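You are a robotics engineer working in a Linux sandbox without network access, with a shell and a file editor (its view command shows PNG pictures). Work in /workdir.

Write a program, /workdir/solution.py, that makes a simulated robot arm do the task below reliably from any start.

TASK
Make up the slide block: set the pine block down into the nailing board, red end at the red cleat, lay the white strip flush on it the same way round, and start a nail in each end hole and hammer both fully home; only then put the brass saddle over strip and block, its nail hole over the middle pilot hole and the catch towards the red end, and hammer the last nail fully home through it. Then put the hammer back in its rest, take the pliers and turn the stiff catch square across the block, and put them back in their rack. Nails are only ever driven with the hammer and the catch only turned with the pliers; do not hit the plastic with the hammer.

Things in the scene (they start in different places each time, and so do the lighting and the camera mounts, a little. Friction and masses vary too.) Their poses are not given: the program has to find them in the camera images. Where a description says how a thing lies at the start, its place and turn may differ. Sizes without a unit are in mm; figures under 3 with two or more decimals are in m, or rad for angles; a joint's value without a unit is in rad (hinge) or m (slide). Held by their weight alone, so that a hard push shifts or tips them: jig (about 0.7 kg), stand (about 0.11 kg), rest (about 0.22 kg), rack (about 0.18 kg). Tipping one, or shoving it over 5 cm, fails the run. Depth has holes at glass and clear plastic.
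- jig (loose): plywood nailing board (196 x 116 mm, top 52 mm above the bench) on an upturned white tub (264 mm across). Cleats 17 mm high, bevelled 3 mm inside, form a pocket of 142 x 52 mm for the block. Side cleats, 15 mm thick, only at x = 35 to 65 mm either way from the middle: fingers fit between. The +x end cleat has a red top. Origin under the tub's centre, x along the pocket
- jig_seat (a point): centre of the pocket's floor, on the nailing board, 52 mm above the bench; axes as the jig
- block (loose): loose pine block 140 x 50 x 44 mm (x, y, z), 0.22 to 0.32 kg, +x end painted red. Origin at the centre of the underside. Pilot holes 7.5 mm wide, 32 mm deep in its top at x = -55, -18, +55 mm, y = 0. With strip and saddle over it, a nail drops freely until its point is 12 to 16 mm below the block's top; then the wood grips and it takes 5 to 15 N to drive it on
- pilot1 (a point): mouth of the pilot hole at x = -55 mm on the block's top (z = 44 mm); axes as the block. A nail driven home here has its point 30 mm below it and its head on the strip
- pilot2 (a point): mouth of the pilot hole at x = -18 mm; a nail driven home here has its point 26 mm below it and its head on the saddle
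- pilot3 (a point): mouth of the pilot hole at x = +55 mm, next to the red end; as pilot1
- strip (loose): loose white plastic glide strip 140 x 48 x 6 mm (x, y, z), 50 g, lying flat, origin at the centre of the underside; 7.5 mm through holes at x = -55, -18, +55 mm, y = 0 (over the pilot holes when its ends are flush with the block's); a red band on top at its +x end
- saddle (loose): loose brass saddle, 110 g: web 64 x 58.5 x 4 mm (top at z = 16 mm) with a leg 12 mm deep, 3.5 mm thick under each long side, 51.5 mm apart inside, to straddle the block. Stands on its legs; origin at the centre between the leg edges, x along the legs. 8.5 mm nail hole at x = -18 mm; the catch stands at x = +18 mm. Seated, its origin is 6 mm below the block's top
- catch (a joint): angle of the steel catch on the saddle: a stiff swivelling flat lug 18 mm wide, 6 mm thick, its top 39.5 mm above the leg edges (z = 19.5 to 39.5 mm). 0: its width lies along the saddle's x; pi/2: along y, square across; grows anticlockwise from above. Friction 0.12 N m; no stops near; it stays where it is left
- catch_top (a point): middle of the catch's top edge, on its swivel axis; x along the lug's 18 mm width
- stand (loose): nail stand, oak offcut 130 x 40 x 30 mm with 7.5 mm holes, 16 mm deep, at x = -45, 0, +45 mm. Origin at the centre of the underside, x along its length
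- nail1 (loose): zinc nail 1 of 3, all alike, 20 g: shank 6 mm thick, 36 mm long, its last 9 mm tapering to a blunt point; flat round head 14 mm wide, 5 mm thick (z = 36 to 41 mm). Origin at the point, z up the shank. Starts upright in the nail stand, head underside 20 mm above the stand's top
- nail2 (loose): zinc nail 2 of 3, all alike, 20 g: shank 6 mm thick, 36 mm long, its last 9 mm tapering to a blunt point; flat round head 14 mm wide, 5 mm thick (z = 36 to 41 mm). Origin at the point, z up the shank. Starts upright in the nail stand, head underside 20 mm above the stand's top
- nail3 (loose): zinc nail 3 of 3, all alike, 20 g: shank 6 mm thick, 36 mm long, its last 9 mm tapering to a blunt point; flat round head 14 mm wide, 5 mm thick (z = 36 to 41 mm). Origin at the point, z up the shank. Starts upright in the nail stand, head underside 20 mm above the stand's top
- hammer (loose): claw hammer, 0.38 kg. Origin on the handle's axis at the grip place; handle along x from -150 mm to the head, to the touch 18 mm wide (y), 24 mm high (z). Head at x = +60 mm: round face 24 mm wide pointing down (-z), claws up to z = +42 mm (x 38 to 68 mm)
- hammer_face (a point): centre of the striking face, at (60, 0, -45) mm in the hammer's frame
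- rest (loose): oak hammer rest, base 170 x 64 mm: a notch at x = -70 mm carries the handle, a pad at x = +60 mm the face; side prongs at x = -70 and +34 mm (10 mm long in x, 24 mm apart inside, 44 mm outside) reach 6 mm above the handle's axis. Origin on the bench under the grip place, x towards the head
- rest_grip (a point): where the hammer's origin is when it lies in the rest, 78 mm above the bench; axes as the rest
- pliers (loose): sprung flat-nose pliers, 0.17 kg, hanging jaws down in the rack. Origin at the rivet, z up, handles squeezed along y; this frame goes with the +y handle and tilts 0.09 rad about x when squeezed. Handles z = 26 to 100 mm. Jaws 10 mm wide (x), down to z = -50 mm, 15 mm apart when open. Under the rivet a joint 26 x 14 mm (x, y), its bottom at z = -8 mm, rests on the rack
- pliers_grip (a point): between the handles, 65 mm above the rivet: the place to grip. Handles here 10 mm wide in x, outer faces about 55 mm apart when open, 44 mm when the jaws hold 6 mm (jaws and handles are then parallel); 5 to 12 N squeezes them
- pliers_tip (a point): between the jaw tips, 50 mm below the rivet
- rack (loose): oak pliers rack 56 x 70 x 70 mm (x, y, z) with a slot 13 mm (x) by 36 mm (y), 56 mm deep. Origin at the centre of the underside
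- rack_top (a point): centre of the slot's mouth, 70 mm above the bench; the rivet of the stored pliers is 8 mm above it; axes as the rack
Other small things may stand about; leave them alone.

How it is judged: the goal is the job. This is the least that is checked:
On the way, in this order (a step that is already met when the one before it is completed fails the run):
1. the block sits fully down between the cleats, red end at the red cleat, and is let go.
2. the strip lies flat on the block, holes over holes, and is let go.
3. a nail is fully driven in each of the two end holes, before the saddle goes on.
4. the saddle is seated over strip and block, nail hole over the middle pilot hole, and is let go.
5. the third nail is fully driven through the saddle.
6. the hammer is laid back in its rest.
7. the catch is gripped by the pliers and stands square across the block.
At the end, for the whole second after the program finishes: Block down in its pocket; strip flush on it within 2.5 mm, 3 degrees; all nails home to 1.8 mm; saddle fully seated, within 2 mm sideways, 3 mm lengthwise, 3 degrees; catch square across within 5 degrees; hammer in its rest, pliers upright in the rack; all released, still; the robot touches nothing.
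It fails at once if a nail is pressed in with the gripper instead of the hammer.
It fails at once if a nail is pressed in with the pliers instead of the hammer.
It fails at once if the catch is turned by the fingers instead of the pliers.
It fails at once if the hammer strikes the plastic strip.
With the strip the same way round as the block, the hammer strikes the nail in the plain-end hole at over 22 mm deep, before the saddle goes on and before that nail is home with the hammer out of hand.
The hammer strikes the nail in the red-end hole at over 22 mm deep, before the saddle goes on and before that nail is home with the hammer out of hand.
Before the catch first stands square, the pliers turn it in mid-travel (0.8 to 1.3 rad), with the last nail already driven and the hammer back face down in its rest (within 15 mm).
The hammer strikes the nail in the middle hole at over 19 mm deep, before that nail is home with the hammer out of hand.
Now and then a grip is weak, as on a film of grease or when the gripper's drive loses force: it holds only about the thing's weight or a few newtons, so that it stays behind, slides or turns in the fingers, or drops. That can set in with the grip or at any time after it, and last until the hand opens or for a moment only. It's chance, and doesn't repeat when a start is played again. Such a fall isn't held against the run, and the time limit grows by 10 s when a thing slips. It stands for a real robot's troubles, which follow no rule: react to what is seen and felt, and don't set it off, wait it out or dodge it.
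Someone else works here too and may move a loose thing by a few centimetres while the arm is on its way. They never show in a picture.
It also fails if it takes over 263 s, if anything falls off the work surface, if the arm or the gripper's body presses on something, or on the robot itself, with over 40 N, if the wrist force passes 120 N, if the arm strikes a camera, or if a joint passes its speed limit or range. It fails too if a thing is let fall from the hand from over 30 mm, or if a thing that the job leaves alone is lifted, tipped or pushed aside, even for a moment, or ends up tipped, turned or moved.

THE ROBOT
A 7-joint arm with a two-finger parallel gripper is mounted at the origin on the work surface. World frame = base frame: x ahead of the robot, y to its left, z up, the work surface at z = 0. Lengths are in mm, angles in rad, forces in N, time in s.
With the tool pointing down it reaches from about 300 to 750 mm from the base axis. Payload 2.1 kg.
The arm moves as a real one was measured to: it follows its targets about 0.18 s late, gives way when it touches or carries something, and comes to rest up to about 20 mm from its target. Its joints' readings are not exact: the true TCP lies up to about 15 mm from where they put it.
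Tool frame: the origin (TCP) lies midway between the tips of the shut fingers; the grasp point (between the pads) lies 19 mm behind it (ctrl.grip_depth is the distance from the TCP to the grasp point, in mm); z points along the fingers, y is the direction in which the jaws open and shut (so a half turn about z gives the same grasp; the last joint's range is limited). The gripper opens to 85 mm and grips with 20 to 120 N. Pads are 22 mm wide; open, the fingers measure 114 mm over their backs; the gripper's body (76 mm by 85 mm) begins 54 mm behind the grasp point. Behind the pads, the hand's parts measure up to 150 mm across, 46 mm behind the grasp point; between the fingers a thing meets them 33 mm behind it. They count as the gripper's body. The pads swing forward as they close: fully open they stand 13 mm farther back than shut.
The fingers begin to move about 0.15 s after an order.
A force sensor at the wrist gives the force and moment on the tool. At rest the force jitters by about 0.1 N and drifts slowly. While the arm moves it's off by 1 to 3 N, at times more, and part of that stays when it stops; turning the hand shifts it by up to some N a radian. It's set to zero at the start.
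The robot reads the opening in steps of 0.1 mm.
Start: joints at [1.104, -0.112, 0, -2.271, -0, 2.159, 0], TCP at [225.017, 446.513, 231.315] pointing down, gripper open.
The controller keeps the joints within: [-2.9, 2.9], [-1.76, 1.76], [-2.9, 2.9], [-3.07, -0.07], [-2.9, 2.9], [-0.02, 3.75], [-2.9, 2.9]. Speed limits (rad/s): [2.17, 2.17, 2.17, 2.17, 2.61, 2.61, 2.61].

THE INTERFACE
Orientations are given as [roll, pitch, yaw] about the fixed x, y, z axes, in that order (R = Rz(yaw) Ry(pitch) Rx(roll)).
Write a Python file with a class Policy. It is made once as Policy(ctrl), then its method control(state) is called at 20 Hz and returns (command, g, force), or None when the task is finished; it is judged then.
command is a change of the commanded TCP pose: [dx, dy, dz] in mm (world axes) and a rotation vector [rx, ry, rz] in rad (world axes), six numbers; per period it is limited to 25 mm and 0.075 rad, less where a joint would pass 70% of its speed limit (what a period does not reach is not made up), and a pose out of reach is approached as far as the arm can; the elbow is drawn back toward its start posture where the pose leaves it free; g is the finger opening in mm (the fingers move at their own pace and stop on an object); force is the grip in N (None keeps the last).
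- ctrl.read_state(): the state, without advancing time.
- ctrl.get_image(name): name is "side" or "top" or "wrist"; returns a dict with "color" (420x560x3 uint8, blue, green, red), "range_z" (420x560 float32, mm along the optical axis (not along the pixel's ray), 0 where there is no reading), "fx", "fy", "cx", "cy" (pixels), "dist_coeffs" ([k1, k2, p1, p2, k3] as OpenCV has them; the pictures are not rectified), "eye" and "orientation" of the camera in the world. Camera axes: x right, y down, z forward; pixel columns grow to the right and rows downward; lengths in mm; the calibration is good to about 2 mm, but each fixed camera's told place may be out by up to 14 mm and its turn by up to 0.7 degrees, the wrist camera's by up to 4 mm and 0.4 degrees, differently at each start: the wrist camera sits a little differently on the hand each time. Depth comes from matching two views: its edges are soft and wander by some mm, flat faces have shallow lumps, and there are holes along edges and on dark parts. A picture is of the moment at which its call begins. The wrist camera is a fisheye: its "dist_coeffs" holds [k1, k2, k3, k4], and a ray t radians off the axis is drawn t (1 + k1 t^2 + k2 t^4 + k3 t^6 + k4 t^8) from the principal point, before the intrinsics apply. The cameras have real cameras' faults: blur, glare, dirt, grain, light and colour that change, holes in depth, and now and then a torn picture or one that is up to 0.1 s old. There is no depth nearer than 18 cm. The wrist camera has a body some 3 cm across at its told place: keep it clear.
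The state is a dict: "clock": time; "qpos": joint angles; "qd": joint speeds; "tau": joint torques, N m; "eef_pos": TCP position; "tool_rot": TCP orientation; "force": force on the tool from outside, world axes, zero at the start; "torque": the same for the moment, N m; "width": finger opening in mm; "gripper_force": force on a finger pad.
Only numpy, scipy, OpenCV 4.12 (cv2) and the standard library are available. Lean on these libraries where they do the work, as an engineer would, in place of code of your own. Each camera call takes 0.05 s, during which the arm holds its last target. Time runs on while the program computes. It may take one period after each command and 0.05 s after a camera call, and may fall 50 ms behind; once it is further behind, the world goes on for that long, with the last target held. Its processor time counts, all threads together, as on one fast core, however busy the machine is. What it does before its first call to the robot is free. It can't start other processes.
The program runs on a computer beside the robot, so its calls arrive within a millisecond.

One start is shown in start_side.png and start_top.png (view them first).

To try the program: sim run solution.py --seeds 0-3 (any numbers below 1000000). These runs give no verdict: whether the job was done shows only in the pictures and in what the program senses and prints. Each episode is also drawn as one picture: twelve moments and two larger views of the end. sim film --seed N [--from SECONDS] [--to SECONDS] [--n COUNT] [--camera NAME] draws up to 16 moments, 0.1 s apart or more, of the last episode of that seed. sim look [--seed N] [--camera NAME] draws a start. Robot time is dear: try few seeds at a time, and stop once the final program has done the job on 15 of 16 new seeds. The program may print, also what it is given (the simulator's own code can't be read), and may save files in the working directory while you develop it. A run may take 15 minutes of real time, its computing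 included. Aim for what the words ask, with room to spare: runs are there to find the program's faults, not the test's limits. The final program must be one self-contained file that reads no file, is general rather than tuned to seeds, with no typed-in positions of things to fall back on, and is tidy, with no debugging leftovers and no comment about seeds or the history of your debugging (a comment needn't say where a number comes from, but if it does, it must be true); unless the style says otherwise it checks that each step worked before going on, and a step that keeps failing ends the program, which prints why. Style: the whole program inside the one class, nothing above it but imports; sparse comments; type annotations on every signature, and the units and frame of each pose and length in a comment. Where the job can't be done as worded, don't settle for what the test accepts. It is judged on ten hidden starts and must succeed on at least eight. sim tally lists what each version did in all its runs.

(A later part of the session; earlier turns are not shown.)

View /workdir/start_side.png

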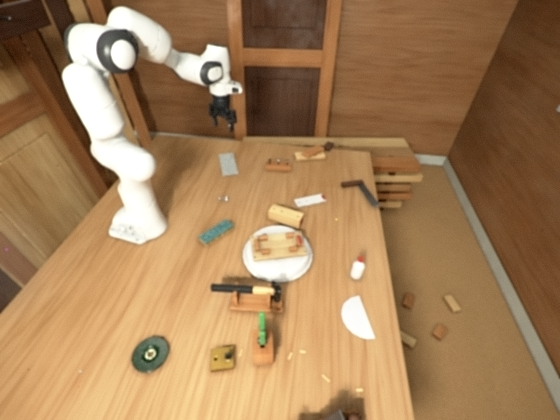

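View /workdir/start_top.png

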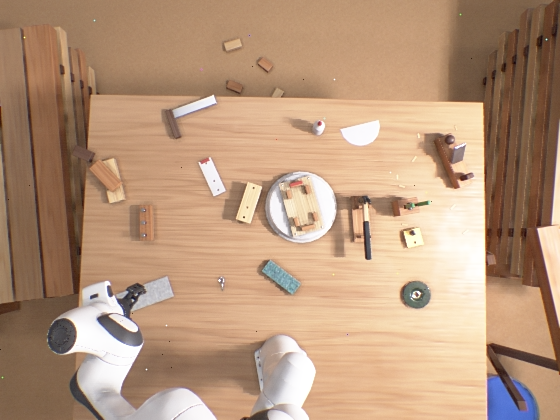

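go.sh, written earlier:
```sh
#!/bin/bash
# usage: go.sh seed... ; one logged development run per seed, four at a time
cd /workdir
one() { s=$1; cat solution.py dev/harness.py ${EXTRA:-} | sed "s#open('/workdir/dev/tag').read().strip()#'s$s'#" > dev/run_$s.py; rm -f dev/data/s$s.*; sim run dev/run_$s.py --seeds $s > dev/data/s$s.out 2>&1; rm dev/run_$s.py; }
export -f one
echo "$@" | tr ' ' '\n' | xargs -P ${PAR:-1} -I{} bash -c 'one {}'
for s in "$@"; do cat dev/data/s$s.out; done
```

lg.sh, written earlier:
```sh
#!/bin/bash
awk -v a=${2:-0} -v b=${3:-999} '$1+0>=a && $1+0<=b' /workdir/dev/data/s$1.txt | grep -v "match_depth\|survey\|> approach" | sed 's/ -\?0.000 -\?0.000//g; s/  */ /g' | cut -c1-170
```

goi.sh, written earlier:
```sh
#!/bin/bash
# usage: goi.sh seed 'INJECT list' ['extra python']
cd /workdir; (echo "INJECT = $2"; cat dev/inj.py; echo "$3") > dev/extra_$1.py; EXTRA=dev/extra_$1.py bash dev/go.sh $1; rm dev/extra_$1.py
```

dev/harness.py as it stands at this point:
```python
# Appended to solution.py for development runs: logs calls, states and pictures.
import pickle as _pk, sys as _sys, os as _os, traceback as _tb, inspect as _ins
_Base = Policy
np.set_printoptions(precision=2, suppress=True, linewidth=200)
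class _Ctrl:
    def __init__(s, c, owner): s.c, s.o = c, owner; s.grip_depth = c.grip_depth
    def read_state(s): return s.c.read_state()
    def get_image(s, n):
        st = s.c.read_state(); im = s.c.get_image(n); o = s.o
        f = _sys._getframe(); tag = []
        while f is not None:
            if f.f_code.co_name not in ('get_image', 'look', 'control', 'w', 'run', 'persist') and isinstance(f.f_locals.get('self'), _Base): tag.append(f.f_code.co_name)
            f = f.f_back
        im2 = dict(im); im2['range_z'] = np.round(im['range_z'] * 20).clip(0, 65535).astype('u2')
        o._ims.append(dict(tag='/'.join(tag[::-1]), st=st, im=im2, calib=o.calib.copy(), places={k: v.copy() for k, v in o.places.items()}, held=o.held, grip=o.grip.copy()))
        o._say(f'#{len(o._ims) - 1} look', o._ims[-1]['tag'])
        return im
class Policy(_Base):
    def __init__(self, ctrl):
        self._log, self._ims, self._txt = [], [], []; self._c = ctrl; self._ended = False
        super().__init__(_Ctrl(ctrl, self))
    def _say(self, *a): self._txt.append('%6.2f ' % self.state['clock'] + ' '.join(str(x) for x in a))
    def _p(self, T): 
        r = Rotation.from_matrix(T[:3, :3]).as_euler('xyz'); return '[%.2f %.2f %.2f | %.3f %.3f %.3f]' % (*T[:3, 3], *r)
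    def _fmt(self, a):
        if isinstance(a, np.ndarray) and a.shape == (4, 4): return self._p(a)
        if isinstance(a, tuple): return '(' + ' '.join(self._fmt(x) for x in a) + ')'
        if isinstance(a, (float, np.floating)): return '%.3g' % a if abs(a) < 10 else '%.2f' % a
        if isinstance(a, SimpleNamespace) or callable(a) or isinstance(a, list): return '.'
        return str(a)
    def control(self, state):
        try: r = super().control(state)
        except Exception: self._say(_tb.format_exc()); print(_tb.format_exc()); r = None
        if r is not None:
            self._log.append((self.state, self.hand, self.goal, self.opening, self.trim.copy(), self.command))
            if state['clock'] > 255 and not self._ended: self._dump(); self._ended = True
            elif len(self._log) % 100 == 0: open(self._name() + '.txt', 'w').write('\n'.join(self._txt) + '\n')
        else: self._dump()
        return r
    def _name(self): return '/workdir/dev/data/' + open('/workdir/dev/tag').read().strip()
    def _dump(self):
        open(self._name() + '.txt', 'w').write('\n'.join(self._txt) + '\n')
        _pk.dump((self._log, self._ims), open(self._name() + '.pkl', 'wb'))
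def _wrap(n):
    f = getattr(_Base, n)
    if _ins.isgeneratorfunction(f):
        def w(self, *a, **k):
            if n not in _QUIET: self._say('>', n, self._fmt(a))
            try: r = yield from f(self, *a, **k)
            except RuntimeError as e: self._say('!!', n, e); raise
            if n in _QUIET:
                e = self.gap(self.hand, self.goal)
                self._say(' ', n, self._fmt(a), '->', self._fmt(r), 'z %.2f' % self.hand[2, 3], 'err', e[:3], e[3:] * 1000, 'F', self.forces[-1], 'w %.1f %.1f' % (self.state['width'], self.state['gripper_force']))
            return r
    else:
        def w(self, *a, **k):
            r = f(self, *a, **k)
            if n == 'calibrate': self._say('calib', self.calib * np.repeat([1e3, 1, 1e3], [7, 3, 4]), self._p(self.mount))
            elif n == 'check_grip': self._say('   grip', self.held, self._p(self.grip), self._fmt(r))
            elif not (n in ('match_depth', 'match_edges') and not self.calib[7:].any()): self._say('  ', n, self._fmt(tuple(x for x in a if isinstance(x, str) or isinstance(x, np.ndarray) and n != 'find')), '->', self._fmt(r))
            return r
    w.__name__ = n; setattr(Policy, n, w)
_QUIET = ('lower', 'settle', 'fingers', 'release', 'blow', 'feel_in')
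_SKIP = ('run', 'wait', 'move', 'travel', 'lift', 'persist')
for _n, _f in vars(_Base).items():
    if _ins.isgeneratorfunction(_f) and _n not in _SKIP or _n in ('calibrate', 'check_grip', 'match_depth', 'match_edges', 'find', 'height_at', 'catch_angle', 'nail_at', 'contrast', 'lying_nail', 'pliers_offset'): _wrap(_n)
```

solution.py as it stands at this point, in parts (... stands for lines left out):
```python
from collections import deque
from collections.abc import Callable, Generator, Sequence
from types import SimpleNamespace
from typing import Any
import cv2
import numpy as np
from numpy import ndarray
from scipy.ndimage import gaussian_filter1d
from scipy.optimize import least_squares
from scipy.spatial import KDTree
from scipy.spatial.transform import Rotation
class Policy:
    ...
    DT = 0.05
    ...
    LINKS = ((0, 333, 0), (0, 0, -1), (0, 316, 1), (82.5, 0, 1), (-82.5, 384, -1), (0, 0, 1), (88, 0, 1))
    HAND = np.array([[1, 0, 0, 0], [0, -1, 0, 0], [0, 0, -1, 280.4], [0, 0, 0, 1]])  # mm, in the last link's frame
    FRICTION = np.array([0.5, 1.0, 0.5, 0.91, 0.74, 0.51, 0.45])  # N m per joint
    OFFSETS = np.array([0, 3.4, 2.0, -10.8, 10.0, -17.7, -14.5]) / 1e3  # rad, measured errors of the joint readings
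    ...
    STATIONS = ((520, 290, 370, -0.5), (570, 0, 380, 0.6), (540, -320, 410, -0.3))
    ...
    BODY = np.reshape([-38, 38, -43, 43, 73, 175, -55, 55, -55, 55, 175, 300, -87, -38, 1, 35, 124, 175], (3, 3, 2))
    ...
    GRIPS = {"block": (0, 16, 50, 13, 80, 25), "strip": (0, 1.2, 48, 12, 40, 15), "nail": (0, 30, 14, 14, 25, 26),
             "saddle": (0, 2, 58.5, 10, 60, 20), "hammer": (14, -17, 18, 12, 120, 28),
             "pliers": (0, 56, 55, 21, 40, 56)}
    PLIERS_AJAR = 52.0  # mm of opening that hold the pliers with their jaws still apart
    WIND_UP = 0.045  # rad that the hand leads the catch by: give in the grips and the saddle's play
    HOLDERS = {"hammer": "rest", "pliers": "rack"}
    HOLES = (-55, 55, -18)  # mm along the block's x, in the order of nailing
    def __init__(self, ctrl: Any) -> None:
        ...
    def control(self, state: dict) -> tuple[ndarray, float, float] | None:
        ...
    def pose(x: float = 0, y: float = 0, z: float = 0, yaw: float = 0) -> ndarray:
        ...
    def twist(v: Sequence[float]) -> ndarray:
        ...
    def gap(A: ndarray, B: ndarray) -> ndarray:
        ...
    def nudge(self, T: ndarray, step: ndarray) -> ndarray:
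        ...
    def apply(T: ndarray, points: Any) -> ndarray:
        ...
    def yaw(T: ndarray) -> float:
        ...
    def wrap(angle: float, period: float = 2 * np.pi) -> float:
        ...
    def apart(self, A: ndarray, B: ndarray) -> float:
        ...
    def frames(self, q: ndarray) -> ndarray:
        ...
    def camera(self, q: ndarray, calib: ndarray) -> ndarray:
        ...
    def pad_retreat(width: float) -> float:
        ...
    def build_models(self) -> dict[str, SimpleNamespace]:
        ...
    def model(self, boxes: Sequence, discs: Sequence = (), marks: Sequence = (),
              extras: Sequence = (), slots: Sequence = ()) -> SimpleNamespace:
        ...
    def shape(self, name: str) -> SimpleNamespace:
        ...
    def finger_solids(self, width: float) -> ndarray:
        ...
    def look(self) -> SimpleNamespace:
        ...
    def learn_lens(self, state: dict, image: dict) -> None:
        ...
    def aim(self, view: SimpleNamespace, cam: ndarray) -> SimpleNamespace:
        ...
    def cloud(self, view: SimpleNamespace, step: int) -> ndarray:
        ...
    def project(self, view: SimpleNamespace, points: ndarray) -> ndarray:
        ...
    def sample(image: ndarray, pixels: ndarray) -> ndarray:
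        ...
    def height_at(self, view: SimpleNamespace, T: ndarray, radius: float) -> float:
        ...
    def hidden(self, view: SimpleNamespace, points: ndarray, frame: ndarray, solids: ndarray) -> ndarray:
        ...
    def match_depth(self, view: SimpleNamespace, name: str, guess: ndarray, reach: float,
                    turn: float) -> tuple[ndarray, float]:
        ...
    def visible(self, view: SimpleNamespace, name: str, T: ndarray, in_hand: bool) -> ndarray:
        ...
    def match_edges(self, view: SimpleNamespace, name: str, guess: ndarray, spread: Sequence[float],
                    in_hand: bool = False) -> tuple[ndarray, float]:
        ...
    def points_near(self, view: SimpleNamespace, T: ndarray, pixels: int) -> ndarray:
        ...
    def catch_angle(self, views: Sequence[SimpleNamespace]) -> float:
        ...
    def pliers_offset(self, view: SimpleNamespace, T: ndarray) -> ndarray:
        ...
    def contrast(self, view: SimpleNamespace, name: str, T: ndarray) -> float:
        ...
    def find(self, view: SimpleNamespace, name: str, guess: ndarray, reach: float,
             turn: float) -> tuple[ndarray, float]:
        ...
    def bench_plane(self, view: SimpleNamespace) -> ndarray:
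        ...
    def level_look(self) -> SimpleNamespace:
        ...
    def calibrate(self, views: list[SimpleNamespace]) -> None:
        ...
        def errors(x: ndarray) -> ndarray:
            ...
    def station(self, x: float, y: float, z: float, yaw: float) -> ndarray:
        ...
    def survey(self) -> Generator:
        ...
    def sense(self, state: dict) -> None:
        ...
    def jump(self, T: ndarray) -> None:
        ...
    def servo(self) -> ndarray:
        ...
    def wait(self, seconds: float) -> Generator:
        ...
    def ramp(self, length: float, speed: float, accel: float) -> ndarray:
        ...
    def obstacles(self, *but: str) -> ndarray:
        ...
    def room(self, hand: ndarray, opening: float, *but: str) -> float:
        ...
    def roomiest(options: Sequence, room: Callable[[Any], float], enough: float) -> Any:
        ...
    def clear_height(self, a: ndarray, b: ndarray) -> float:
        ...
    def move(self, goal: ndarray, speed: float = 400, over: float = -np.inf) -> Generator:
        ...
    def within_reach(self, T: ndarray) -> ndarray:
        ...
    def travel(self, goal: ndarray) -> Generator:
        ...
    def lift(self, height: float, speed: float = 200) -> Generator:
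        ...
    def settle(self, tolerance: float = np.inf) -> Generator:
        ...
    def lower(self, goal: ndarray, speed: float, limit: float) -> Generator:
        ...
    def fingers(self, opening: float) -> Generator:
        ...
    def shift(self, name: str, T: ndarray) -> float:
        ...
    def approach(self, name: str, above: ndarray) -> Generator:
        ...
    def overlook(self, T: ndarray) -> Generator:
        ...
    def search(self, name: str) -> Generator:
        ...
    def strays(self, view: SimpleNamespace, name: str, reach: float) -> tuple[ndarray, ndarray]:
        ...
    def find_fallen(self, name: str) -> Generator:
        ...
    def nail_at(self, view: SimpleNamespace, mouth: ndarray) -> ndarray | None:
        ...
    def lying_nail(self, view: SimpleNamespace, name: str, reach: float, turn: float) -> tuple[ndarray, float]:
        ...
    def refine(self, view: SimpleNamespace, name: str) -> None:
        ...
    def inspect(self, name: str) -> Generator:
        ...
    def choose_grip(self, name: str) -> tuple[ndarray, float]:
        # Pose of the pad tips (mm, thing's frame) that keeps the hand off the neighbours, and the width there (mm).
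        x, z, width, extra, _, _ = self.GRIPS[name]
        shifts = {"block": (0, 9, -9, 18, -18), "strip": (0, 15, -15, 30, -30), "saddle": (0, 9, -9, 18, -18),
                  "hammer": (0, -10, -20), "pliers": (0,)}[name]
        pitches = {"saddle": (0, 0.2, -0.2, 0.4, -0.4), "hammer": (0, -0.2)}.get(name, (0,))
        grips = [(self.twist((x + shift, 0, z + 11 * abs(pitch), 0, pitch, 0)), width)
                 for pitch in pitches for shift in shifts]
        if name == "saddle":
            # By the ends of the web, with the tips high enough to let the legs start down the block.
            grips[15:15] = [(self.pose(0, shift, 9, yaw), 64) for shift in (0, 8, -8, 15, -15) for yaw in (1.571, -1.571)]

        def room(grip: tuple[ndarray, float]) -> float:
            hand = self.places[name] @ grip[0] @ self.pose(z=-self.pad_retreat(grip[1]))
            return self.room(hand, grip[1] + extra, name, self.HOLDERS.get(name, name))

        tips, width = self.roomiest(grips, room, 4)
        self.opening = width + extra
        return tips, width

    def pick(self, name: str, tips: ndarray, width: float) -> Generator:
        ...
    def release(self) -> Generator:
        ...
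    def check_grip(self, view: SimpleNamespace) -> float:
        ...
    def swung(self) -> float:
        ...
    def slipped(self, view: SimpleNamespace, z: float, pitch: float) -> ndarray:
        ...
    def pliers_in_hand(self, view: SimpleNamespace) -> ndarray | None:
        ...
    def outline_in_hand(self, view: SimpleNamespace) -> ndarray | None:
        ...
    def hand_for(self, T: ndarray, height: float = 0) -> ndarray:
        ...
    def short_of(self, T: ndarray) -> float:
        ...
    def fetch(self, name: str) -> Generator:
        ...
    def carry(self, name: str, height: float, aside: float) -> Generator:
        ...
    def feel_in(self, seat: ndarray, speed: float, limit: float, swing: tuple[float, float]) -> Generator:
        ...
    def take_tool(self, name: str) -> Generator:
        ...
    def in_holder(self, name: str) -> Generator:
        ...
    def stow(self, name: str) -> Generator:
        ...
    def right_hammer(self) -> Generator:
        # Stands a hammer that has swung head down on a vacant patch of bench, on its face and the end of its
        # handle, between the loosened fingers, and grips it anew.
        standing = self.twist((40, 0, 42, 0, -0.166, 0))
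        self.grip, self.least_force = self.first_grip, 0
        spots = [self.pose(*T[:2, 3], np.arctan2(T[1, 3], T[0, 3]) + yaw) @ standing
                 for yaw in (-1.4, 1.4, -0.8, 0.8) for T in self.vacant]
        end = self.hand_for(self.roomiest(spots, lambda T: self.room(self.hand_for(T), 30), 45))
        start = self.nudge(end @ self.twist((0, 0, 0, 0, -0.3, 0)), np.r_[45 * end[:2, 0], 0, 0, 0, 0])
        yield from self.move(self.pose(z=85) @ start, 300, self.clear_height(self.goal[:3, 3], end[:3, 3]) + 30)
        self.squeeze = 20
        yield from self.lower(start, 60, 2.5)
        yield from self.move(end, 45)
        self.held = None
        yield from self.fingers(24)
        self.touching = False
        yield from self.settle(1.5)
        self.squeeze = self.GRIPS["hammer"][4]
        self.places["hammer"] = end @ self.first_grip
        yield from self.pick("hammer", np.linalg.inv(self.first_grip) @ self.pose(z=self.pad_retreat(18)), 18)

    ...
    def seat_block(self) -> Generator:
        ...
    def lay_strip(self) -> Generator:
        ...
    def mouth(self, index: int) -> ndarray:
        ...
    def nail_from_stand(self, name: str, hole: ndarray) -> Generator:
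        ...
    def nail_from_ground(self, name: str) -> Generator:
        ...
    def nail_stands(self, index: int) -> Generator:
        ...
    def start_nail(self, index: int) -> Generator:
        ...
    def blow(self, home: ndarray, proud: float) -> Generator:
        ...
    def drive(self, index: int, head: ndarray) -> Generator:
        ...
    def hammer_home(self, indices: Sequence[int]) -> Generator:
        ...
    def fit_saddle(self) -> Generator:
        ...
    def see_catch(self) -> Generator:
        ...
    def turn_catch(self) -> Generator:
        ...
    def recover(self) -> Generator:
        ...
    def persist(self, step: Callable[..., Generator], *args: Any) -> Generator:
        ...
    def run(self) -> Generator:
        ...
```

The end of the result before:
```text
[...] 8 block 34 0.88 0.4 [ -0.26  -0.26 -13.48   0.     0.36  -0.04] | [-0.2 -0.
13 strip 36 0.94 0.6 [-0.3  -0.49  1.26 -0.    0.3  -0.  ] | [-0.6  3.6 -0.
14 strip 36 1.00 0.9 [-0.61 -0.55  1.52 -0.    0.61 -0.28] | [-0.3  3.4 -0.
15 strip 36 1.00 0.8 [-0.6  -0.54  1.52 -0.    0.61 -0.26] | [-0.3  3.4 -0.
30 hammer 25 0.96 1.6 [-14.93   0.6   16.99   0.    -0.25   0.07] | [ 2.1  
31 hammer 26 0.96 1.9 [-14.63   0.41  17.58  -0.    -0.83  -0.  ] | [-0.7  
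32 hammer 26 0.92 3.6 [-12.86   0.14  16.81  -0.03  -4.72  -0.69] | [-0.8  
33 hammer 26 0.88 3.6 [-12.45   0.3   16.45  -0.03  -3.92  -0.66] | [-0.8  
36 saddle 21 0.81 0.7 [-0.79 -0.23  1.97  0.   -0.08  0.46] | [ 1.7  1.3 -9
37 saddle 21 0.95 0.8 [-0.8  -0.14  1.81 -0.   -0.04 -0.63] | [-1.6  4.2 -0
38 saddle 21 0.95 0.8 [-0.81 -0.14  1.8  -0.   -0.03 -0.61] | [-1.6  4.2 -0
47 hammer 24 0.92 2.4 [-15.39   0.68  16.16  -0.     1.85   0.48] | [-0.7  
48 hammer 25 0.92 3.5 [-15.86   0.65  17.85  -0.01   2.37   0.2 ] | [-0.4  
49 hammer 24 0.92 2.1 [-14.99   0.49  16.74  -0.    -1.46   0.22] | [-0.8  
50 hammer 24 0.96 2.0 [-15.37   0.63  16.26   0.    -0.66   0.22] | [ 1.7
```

```bash
cd /workdir && python3 - <<'E'
s=open('solution.py').read()
s=s.replace('"saddle": (0, 0.2, -0.2, 0.4, -0.4), "hammer"','"saddle": (0, 0.2, -0.2, 0.4, -0.4, 0.6, -0.6), "hammer"')
s=s.replace('"saddle": (0, 9, -9, 18, -18),','"saddle": (0, 11, -11, 22, -22),')
open('solution.py','w').write(s)
s=open('dev/harness.py').read()
s=s.replace("'lying_nail', ","'lying_nail', 'choose_grip', ")
s=s.replace("            elif n == 'check_grip'","            elif n == 'choose_grip': self._say('   choose', a[0], self._fmt(r), 'room %.1f' % self.room(self.places[a[0]] @ r[0] @ self.pose(z=-self.pad_retreat(r[1])), self.opening, a[0], self.HOLDERS.get(a[0], a[0])))\n            elif n == 'check_grip'")
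open('dev/harness.py','w').write(s)
E
SHORT='
def run(self):
    yield from self.persist(self.survey)
    yield from self.persist(self.seat_block)
    yield from self.persist(self.lay_strip)
    yield from self.persist(self.fit_saddle)
    yield from self.persist(self.stow, "hammer")
Policy.run=run'
(for s in 29 40 25; do bash dev/goi.sh $s "[]" "$SHORT" & done
STOP='
def run(self):
    yield from self.persist(self.survey)
    yield from self.persist(self.hammer_test)
    yield from self.persist(self.stow, "hammer")
def hammer_test(self):
    yield from self.take_tool("hammer")
    view=yield from self.approach("jig", self.pose(50, -40, 176))
    self.check_grip(view)
Policy.run=run; Policy.hammer_test=hammer_test'
bash dev/goi.sh 10 "[('hammer',1,1.5,.3,17.9)]" "$STOP" & wait); grep -h choose dev/data/s{29,40,25}.txt | sed 's/ -\?0.000//g'
```

```text
seed 10: stopped at 25.81 s: the arm or the gripper's body pressed on something with over 40 N (gripper body on hammer_c0) (25.81 s, 0.72 s of it while the program computed)
  peaks (forces smoothed over 0.04 s; joint_speed as a share of its limit): {'wrist_N': 18.3, 'joint_speed': 0.53}
  printed:
    hammer_test, try 1: the grip on the hammer is weak
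seed 10 drawn, picture: /workdir/pics/film_25_10.png
1 run
seed 40: ran (60.03 s, 0.53 s of it while the program computed)
  peaks (forces smoothed over 0.04 s; joint_speed as a share of its limit): {'wrist_N': 9.42, 'joint_speed': 0.53}
seed 40 drawn, picture: /workdir/pics/film_23_40.png
1 run
seed 25: ran (60.4 s, 0.7 s of it while the program computed)
  peaks (forces smoothed over 0.04 s; joint_speed as a share of its limit): {'wrist_N': 10.23, 'joint_speed': 0.57}
seed 25 drawn, picture: /workdir/pics/film_26_25.png
1 run
seed 29: ran (60.52 s, 0.62 s of it while the program computed)
  peaks (forces smoothed over 0.04 s; joint_speed as a share of its limit): {'wrist_N': 11.09, 'joint_speed': 0.56}
seed 29 drawn, picture: /workdir/pics/film_24_29.png
1 run
  9.67    choose block ([0.00 0.00 16.00 |] 50) room 46.8
 11.67    choose block ([0.00 0.00 16.00 |] 50) room 46.8
 20.47    choose strip ([0.00 0.00 1.20 |] 48) room 99.0
 22.82    choose strip ([0.00 0.00 1.20 |] 48) room 99.0
 31.37    choose saddle ([0.00 0.00 9.00 | 1.571] 64) room 4.3
 34.22    choose saddle ([22.00 0.00 2.00 |] 58.50) room 4.5
 49.37    choose hammer ([14.00 0.00 -17.00 |] 18) room 20.2
 10.23    choose block ([0.00 0.00 16.00 |] 50) room 46.8
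 12.33    choose block ([0.00 0.00 16.00 |] 50) room 46.8
 21.78    choose strip ([0.00 0.00 1.20 |] 48) room 17.3
 24.63    choose strip ([0.00 0.00 1.20 |] 48) room 16.9
 34.73    choose saddle ([0.00 0.00 2.00 |] 58.50) room 6.9
 37.38    choose saddle ([0.00 0.00 2.00 |] 58.50) room 7.4
 48.98    choose hammer ([14.00 0.00 -17.00 |] 18) room 73.9
 10.25    choose block ([0.00 0.00 16.00 |] 50) room 40.8
 11.80    choose block ([0.00 0.00 16.00 |] 50) room 40.9
 21.90    choose strip ([0.00 0.00 1.20 |] 48) room 28.5
 24.60    choose strip ([0.00 0.00 1.20 |] 48) room 28.5
 35.00    choose saddle ([-22.00 0.00 2.00 |] 58.50) room 4.7
 37.45    choose saddle ([-22.00 0.00 2.00 |] 58.50) room 5.6
 49.05    choose hammer ([14.00 0.00 -17.00 |] 18) room 40.8
```

```bash
cd /workdir && for s in 29 25; do bash dev/lg.sh $s 31 50 | grep "saddle\|lower\|fingers\|settle (0\|(strip" | grep -v "> " | cut -c1-160;  bash dev/lg.sh $s 31 50 | grep "lower\|fingers\|settle (0\|(strip\|find (saddle" | sed 's/\[[^]]*\]) -> (\[/[/' | cut -c1-160; done; bash dev/lg.sh 10 16 26 | grep -v match_; sim film --seed 10 --from 21 --to 25.8 --n 8 --camera side; sim film --seed 10 --from 21 --to 25.8 --n 8 --camera top
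```

```text
 31.37 choose saddle ([0.00 0.00 9.00 | 1.571] 64) room 4.3
 34.22 #17 look fit_saddle/carry/fetch/approach
 34.22 choose saddle ([22.00 0.00 2.00 | 0.000] 58.50) room 4.5
 40.02 #18 look fit_saddle/carry/fetch/pick
 40.02 grip saddle [-22.29 -0.55 2.41 | -0.000 0.003 -0.004] 0.82
 43.57 #19 look fit_saddle/carry/approach
 43.57 grip saddle [-22.14 -0.06 2.11 | -0.000 0.003 -0.001] 0.739
 43.57 #20 look fit_saddle/refine
 47.57 #21 look fit_saddle/inspect
 47.57 #22 look fit_saddle/inspect/refine
 31.37 match_edges (strip [456.20 -46.32 96.00 | -0.149] 0.982)
 31.37 find (strip) -> ([456.20 -46.32 96.00 | -0.149] 1)
 31.37 match_edges (strip [456.20 -46.32 96.00 | -0.149] 0.982)
 31.37 match_edges (strip [456.06 -46.34 96.00 | -0.149] 0.982)
 34.22 find (saddle) -> ([429.02 -338.77 0.00 | -0.436] 1)
 38.77 lower ([448.96 -348.06 -2.72 | -0.436] 110 6) -> False z -2.25 err [ 0.2 -0.05 0.47] [-0.95 -0.65 0.35] F [-0.39 -1.25 0.71] w 68.5 0.0
 39.42 fingers (0) -> None z -2.47 err [ 0.1 -0.1 0.25] [ 0.59 -0.92 -0.64] F [-0.94 -0.79 3.7 ] w 57.0 63.8
 43.57 match_edges (strip [456.25 -46.23 96.00 | -0.144] 1)
 43.57 match_edges (strip [456.31 -46.25 96.00 | -0.146] 1)
 44.97 settle (0.4) -> None z 103.63 err [-0.09 -0.25 -0.32] [-0.16 -0.34 -0.42] F [ 0.19 -1.26 -0.88] w 57.0 63.9
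 45.82 lower ([478.21 -49.35 84.94 | 0.000 -0.003 -0.144] 18 3) -> True z 93.24 err [-0.38 -0.05 0. ] [ 0.55 0.53 -0.25] F [-1.88 -1.01 4.97] w 57.0 64.6
 47.57 find (saddle) -> ([456.92 -45.69 90.00 | -0.135] 0.999)
 35.00 choose saddle ([-22.00 0.00 2.00 | 0.000] 58.50) room 4.7
 37.45 #17 look fit_saddle/carry/fetch/approach
 37.45 choose saddle ([-22.00 0.00 2.00 | 0.000] 58.50) room 5.6
 40.30 #18 look fit_saddle/carry/fetch/pick
 40.30 grip saddle [22.19 0.06 2.75 | 0.000 0.002 0.001] 0.15
 43.10 #19 look fit_saddle/carry/approach
 43.10 grip saddle [22.20 0.16 2.59 | 0.000 0.001 0.000] 0.245
 43.10 #20 look fit_saddle/refine
 47.50 #21 look fit_saddle/inspect
 47.50 #22 look fit_saddle/inspect/refine
 33.00 settle (0.4) -> None z 99.07 err [-0.34 0.62 -0.72] [0.35 1.32 0.6 ] F [-0.31 -0.01 -0.32] w 46.3 41.8
 33.55 lower ([657.13 -102.08 91.79 | 0.000 -0.007 -0.092] 15 1.5) -> True z 95.36 err [-0.27 0.34 0. ] [-0.3 0.54 0.73] F [-0.35 0.06 1.34] w 46.3 41.9
 33.80 > inspect (strip)
 35.00 match_edges (strip [657.01 -101.84 96.00 | -0.089] 0.982)
 35.00 find (strip) -> ([657.01 -101.84 96.00 | -0.089] 1)
 35.00 match_edges (strip [657.01 -101.84 96.00 | -0.089] 0.982)
 35.00 match_edges (strip [656.98 -101.86 96.00 | -0.089] 0.964)
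 37.45 find (saddle) -> ([346.15 -242.22 -0.00 | 0.202] 1)
 38.85 lower ([324.60 -246.63 -2.72 | 0.202] 110 6) -> False z -2.25 err [-0.88 -0.37 0.47] [-0.48 0.55 -1.92] F [-0.74 0.05 0.32] w 68.5 0.0
 39.70 fingers (0) -> None z -2.68 err [-0.15 -0.03 0.04] [ 1.03 -1.27 -1.63] F [-0.88 0.44 2.35] w 57.0 64.0
 43.10 match_edges (strip [657.07 -101.70 96.00 | -0.091] 0.972)
 43.10 match_edges (strip [657.16 -101.72 96.00 | -0.090] 0.917)
 44.55 settle (0.4) -> None z 102.93 err [-0.17 0.07 -0.47] [-0.29 0.67 -0.05] F [-0.44 0.26 -0.91] w 57.0 63.9
 45.65 lower ([634.99 -99.86 84.39 | -0.000 -0.001 -0.091] 18 3) -> True z 88.08 err [-0.08 0.17 0. ] [ 0.11 0.05 -0.04] F [-3.3 0.8 7.86] w 57.0 65.0
 47.50 find (saddle) -> ([657.31 -101.92 90.00 | -0.081] 0.999)
 16.61 !! approach the grip on the hammer is weak
 16.61 > recover ()
 17.21 #7 look recover
 17.21 grip hammer [-14.92 0.85 16.66 | -0.000 -0.005 0.001] inf
 17.21 > right_hammer ()
 20.32 lower ([716.12 337.53 27.35 | -0.000 -0.467 0.000] 60 2.5) -> True z 114.26 err [ 0.67 -0.25 0. ] [ 2.87 -1.11 -0.74] F [ 0.67 0.02 -3. ] w 16.0 117.2
picture: /workdir/pics/part_3_10.png
picture: /workdir/pics/part_4_10.png
```

View /workdir/pics/part_3_10.png

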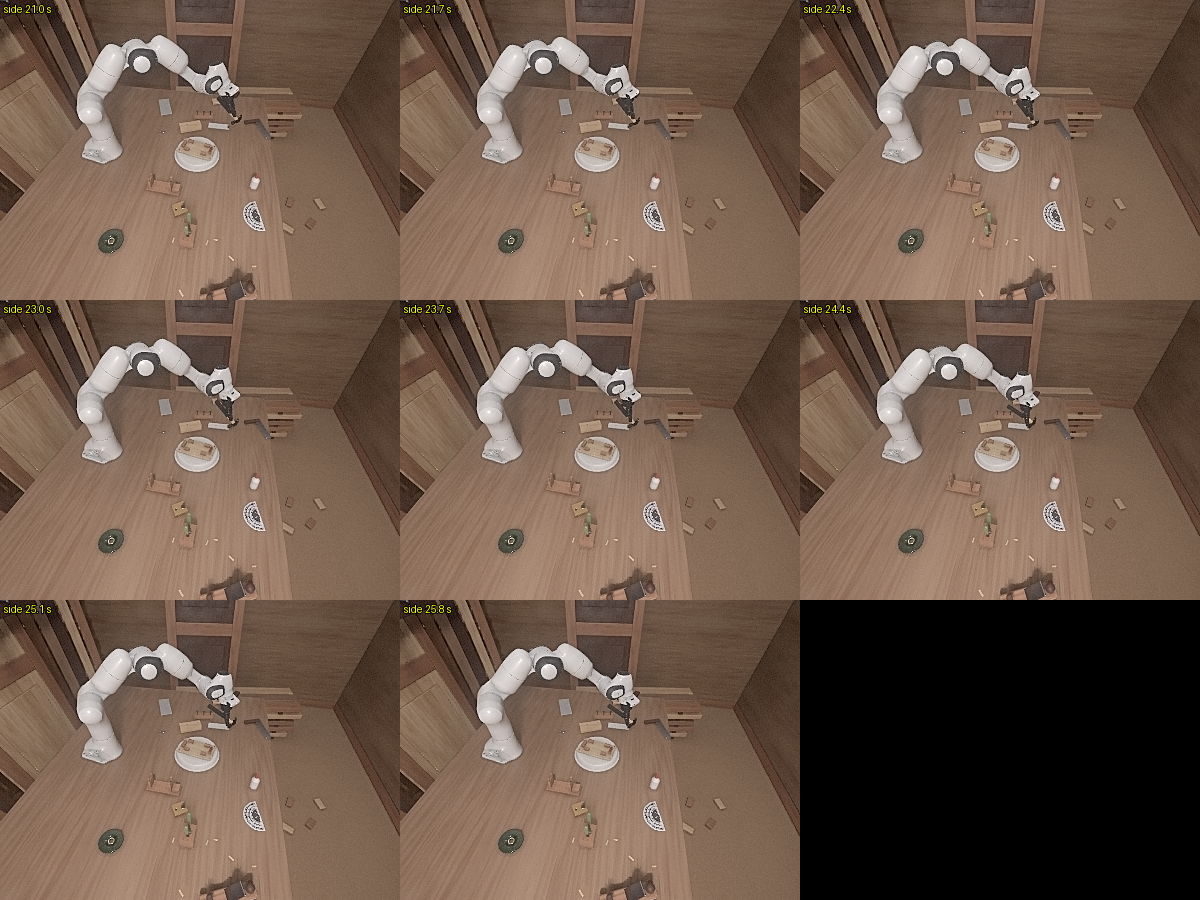

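```bash
cd /workdir && bash dev/lg.sh 10 20 26 | grep -v match_; sim film --seed 10 --from 21.5 --to 25.8 --n 9 --camera wrist
```

View /workdir/pics/part_5_10.png

```text
 20.32 lower ([716.12 337.53 27.35 | -0.000 -0.467 0.000] 60 2.5) -> True z 114.26 err [ 0.67 -0.25 0. ] [ 2.87 -1.11 -0.74] F [ 0.67 0.02 -3. ] w 16.0 117.2
picture: /workdir/pics/part_5_10.png
```

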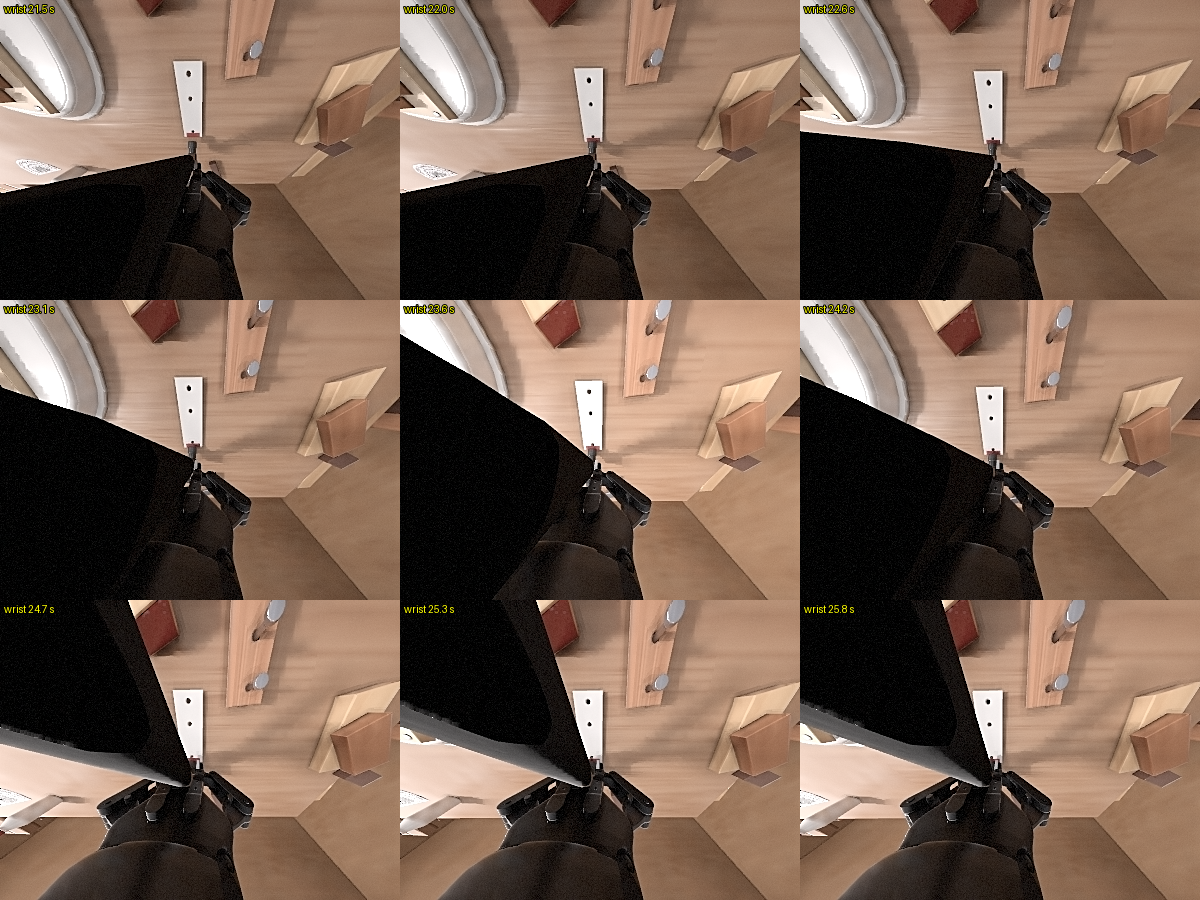

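```bash
cd /workdir && python3 - <<'E'
s=open('solution.py').read()
def between(a,b,new):
    global s
    i=s.index(a); j=s.index(b,i); s=s[:i]+new+s[j:]
between('''        start = self.nudge(end @ self.twist''','''        self.held = None
        yield from self.fingers(24)''','''        leaning = end @ self.twist((0, 0, 0, 0, -0.33, 0))
        start = self.nudge(leaning, np.r_[65 * end[:2, 0], 0, 0, 0, 0])
        yield from self.move(self.pose(z=65) @ start, 300, self.clear_height(self.goal[:3, 3], end[:3, 3]) + 30)
        self.squeeze = 20
        yield from self.settle()
        yield from self.lower(start, 40, 4)
        # Drawn back while pressed down, the hammer pivots on the rim of its face.
        yield from self.move(self.pose(z=-12) @ leaning, 45)
        yield from self.move(self.pose(z=-8) @ end, 200)
        yield from self.settle()
        if self.hand[2, 3] > end[2, 3] + 9:
            raise RuntimeError("the hammer will not come level")
        self.jump(end)
''')
s=s.replace('''self.clear_height(self.goal[:3, 3], end[:3, 3]) + 30)''','''self.clear_height(self.goal[:3, 3], start[:3, 3]) + 35)''')
s=s.replace('''        spots = [self.pose(*T[:2, 3], np.arctan2(T[1, 3], T[0, 3]) + yaw) @ standing
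                 for yaw in (-1.4, 1.4, -0.8, 0.8) for T in self.vacant]
        end = self.hand_for(self.roomiest(spots, lambda T: self.room(self.hand_for(T), 30), 45))
''','''        ends = [self.hand_for(self.pose(*T[:2, 3], np.arctan2(T[1, 3], T[0, 3]) + yaw) @ standing)
                for yaw in (-1.4, 1.4, -0.7, 0.7, 2.2, -2.2) for T in self.vacant]
        end = self.roomiest(ends, lambda T: min(self.room(T, 30), self.room(T @ self.pose(65, 0, -11), 30)), 20)
''')
s=s.replace("standing = self.twist((40, 0, 42, 0, -0.166, 0))","standing = self.twist((10, 0, 37, 0, -0.166, 0))")
open('solution.py','w').write(s)
E
STOP='
def run(self):
    yield from self.persist(self.survey)
    yield from self.persist(self.seat_block)
    yield from self.persist(self.lay_strip)
    yield from self.persist(self.hammer_test)
    yield from self.persist(self.stow, "hammer")
def hammer_test(self):
    yield from self.take_tool("hammer")
    view=yield from self.approach("jig", self.pose(50, -40, 176))
    self.check_grip(view)
Policy.run=run; Policy.hammer_test=hammer_test'
(bash dev/goi.sh 10 "[('hammer',1,1.5,.3,17.9)]" "$STOP" & bash dev/goi.sh 11 "[('hammer',1,1.5,100,17.88)]" "$STOP" & bash dev/go.sh 37 & wait); for s in 10 11; do bash dev/lg.sh $s 36 70 | grep -v "match_\|height\|find\|in_holder"; done
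```

```text
seed 11: ran (46.43 s, 0.58 s of it while the program computed)
  peaks (forces smoothed over 0.04 s; joint_speed as a share of its limit): {'wrist_N': 8.38, 'joint_speed': 0.6}
  printed:
    hammer_test, try 1: the grip on the hammer is weak
    hammer_test, try 2: the hammer slipped out of the fingers
    hammer_test, try 3: the hammer is not in the rest
    hammer_test, try 4: the hammer is not in the rest
    hammer_test, try 5: the hammer is not in the rest
    Stopped: hammer_test keeps failing: the hammer is not in the rest
seed 11 drawn, picture: /workdir/pics/film_29_11.png
1 run
seed 10: ran (71.58 s, 0.93 s of it while the program computed)
  peaks (forces smoothed over 0.04 s; joint_speed as a share of its limit): {'wrist_N': 25.5, 'joint_speed': 0.61}
  printed:
    hammer_test, try 1: the grip on the hammer is weak
    hammer_test, try 2: the hammer will not come level
    hammer_test, try 3: the hammer will not come level
    hammer_test, try 4: the hammer will not come level
    hammer_test, try 5: the hammer will not come level
    Stopped: hammer_test keeps failing: the hammer will not come level
seed 10 drawn, picture: /workdir/pics/film_28_10.png
1 run
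seed 37: ran (149.77 s, 0.72 s of it while the program computed)
  peaks (forces smoothed over 0.04 s; joint_speed as a share of its limit): {'wrist_N': 29.39, 'joint_speed': 0.61}
seed 37 drawn, picture: /workdir/pics/film_27_37.png
1 run
 36.18 !! approach the grip on the hammer is weak
 36.18 > recover ()
 36.78 #19 look recover
 36.78 grip hammer [-15.09 0.79 16.91 | -0.000 -0.006 0.001] inf
 36.78 > right_hammer ()
 40.02 settle () -> None z 88.12 err [ 0.88 -0.54 0.94] [-2.69 -3.08 0.88] F [-0.01 -0.21 -3.82] w 16.0 117.3
 40.77 lower ([521.34 279.19 22.18 | 0.000 -0.497 -0.000] 40 4) -> True z 66.95 err [0.48 0.38 0. ] [ 1.62 -0.81 -1.73] F [-2.1 -0.72 0.75] w 16.0 118.0
 44.58 settle () -> None z 36.57 err [17.18 0.64 22.39] [ 14.31 -48.19 -4.76] F [ 0.33 -3.34 18.02] w 16.0 112.9
 44.58 !! right_hammer the hammer will not come level
 44.58 !! recover the hammer will not come level
 44.58 > recover ()
 45.17 #20 look recover
 45.17 grip hammer [-7.92 1.20 17.08 | 0.000 0.302 0.002] 21.08
 45.17 > right_hammer ()
 48.23 settle () -> None z 89.42 err [ 0.5 -0.28 2.24] [-2.25 -1.28 0.75] F [ 0.51 -0.1 -3.75] w 16.0 110.2
 50.02 lower ([521.34 279.19 22.18 | 0.000 -0.497 -0.000] 40 4) -> True z 25.48 err [-0.16 -0.18 0. ] [-0.69 0.41 0.68] F [-1.47 -1.44 2.81] w 16.0 111.1
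 53.17 settle () -> None z 33.93 err [19.37 2.06 19.74] [ 21.55 -53.48 -2.02] F [ 4.53 -1.45 13.9 ] w 16.0 112.4
 53.17 !! right_hammer the hammer will not come level
 53.17 !! recover the hammer will not come level
 53.17 > recover ()
 53.77 #21 look recover
 53.77 grip hammer [-9.99 0.99 16.52 | 0.001 0.265 0.005] 17.17
 53.77 > right_hammer ()
 56.83 settle () -> None z 90.22 err [0.97 0. 3.04] [-1.92 -2.8 1.75] F [ 0.24 0.17 -3.17] w 16.0 110.3
 58.53 lower ([521.34 279.19 22.18 | 0.000 -0.497 -0.000] 40 4) -> True z 30.40 err [0.36 0.1 0. ] [ 0.09 -1.23 1.2 ] F [-1.07 -1.21 1.35] w 16.0 111.1
 61.78 settle () -> None z 33.81 err [20.56 1.95 19.63] [ 23.19 -51.78 -1.01] F [ 5.69 -2.23 12.56] w 16.0 112.7
 61.78 !! right_hammer the hammer will not come level
 61.78 !! recover the hammer will not come level
 61.78 > recover ()
 62.38 #22 look recover
 62.38 grip hammer [-9.77 1.01 16.47 | 0.001 0.266 0.004] 17.44
 62.38 > right_hammer ()
 65.43 settle () -> None z 90.33 err [0.95 0.05 3.14] [-1.68 -2.81 1.64] F [ 0.45 0.05 -3.08] w 16.0 110.8
 67.13 lower ([521.34 279.19 22.18 | 0.000 -0.497 -0.000] 40 4) -> True z 30.43 err [0.38 0.22 0. ] [ 0.35 -1.21 1.45] F [-0.86 -0.99 1.61] w 16.0 111.7
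 36.23 fingers (0) -> None z 61.57 err [-0.02 -0.41 0.36] [-0.79 -0.16 -0.62] F [-0.69 -0.15 1.9 ] w 16.1 117.9
 36.88 #18 look hammer_test/take_tool/pick
 36.88 grip hammer [-14.36 0.84 17.51 | -0.004] 1.62
 38.03 !! approach the grip on the hammer is weak
 38.03 > recover ()
 38.58 !! recover the hammer slipped out of the fingers
 38.58 > recover ()
 38.93 fingers (25.93) -> None z 187.25 err [ 0.59 -0.08 0.6 ] [ 0.16 -2.96 -0.63] F [-0.31 0.12 0.9 ] w 25.9 0.0
 39.53 > take_tool (hammer)
 41.78 settle () -> None z 152.44 err [-0.42 -0.17 2.44] [-1.39 -0. 0.4 ] F [-0.5 -0.05 0.5 ] w 30.1 0.0
 41.78 !! take_tool the hammer is not in the rest
 41.78 > recover ()
 42.18 fingers (38.06) -> None z 149.99 err [-0.2 -0.08 -0.01] [-0.32 0.6 0.16] F [-0.53 0.16 0.41] w 38.1 0.0
 42.78 > take_tool (hammer)
 43.43 settle () -> None z 149.40 err [-0.4 0.07 -0.6 ] [0.49 1.26 1.4 ] F [-0.76 -0.41 -0.13] w 30.1 0.0
 43.43 !! take_tool the hammer is not in the rest
 43.43 > recover ()
 43.83 fingers (38.06) -> None z 149.95 err [-0.17 0.01 -0.05] [0.1 0.19 0.48] F [-0.55 -0.12 0.32] w 38.1 0.0
 44.43 > take_tool (hammer)
 45.08 settle () -> None z 149.70 err [-0.51 -0.07 -0.3 ] [ 0.48 0.97 -1.33] F [ 0.02 -0.16 0.29] w 30.1 0.0
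 45.08 !! take_tool the hammer is not in the rest
```

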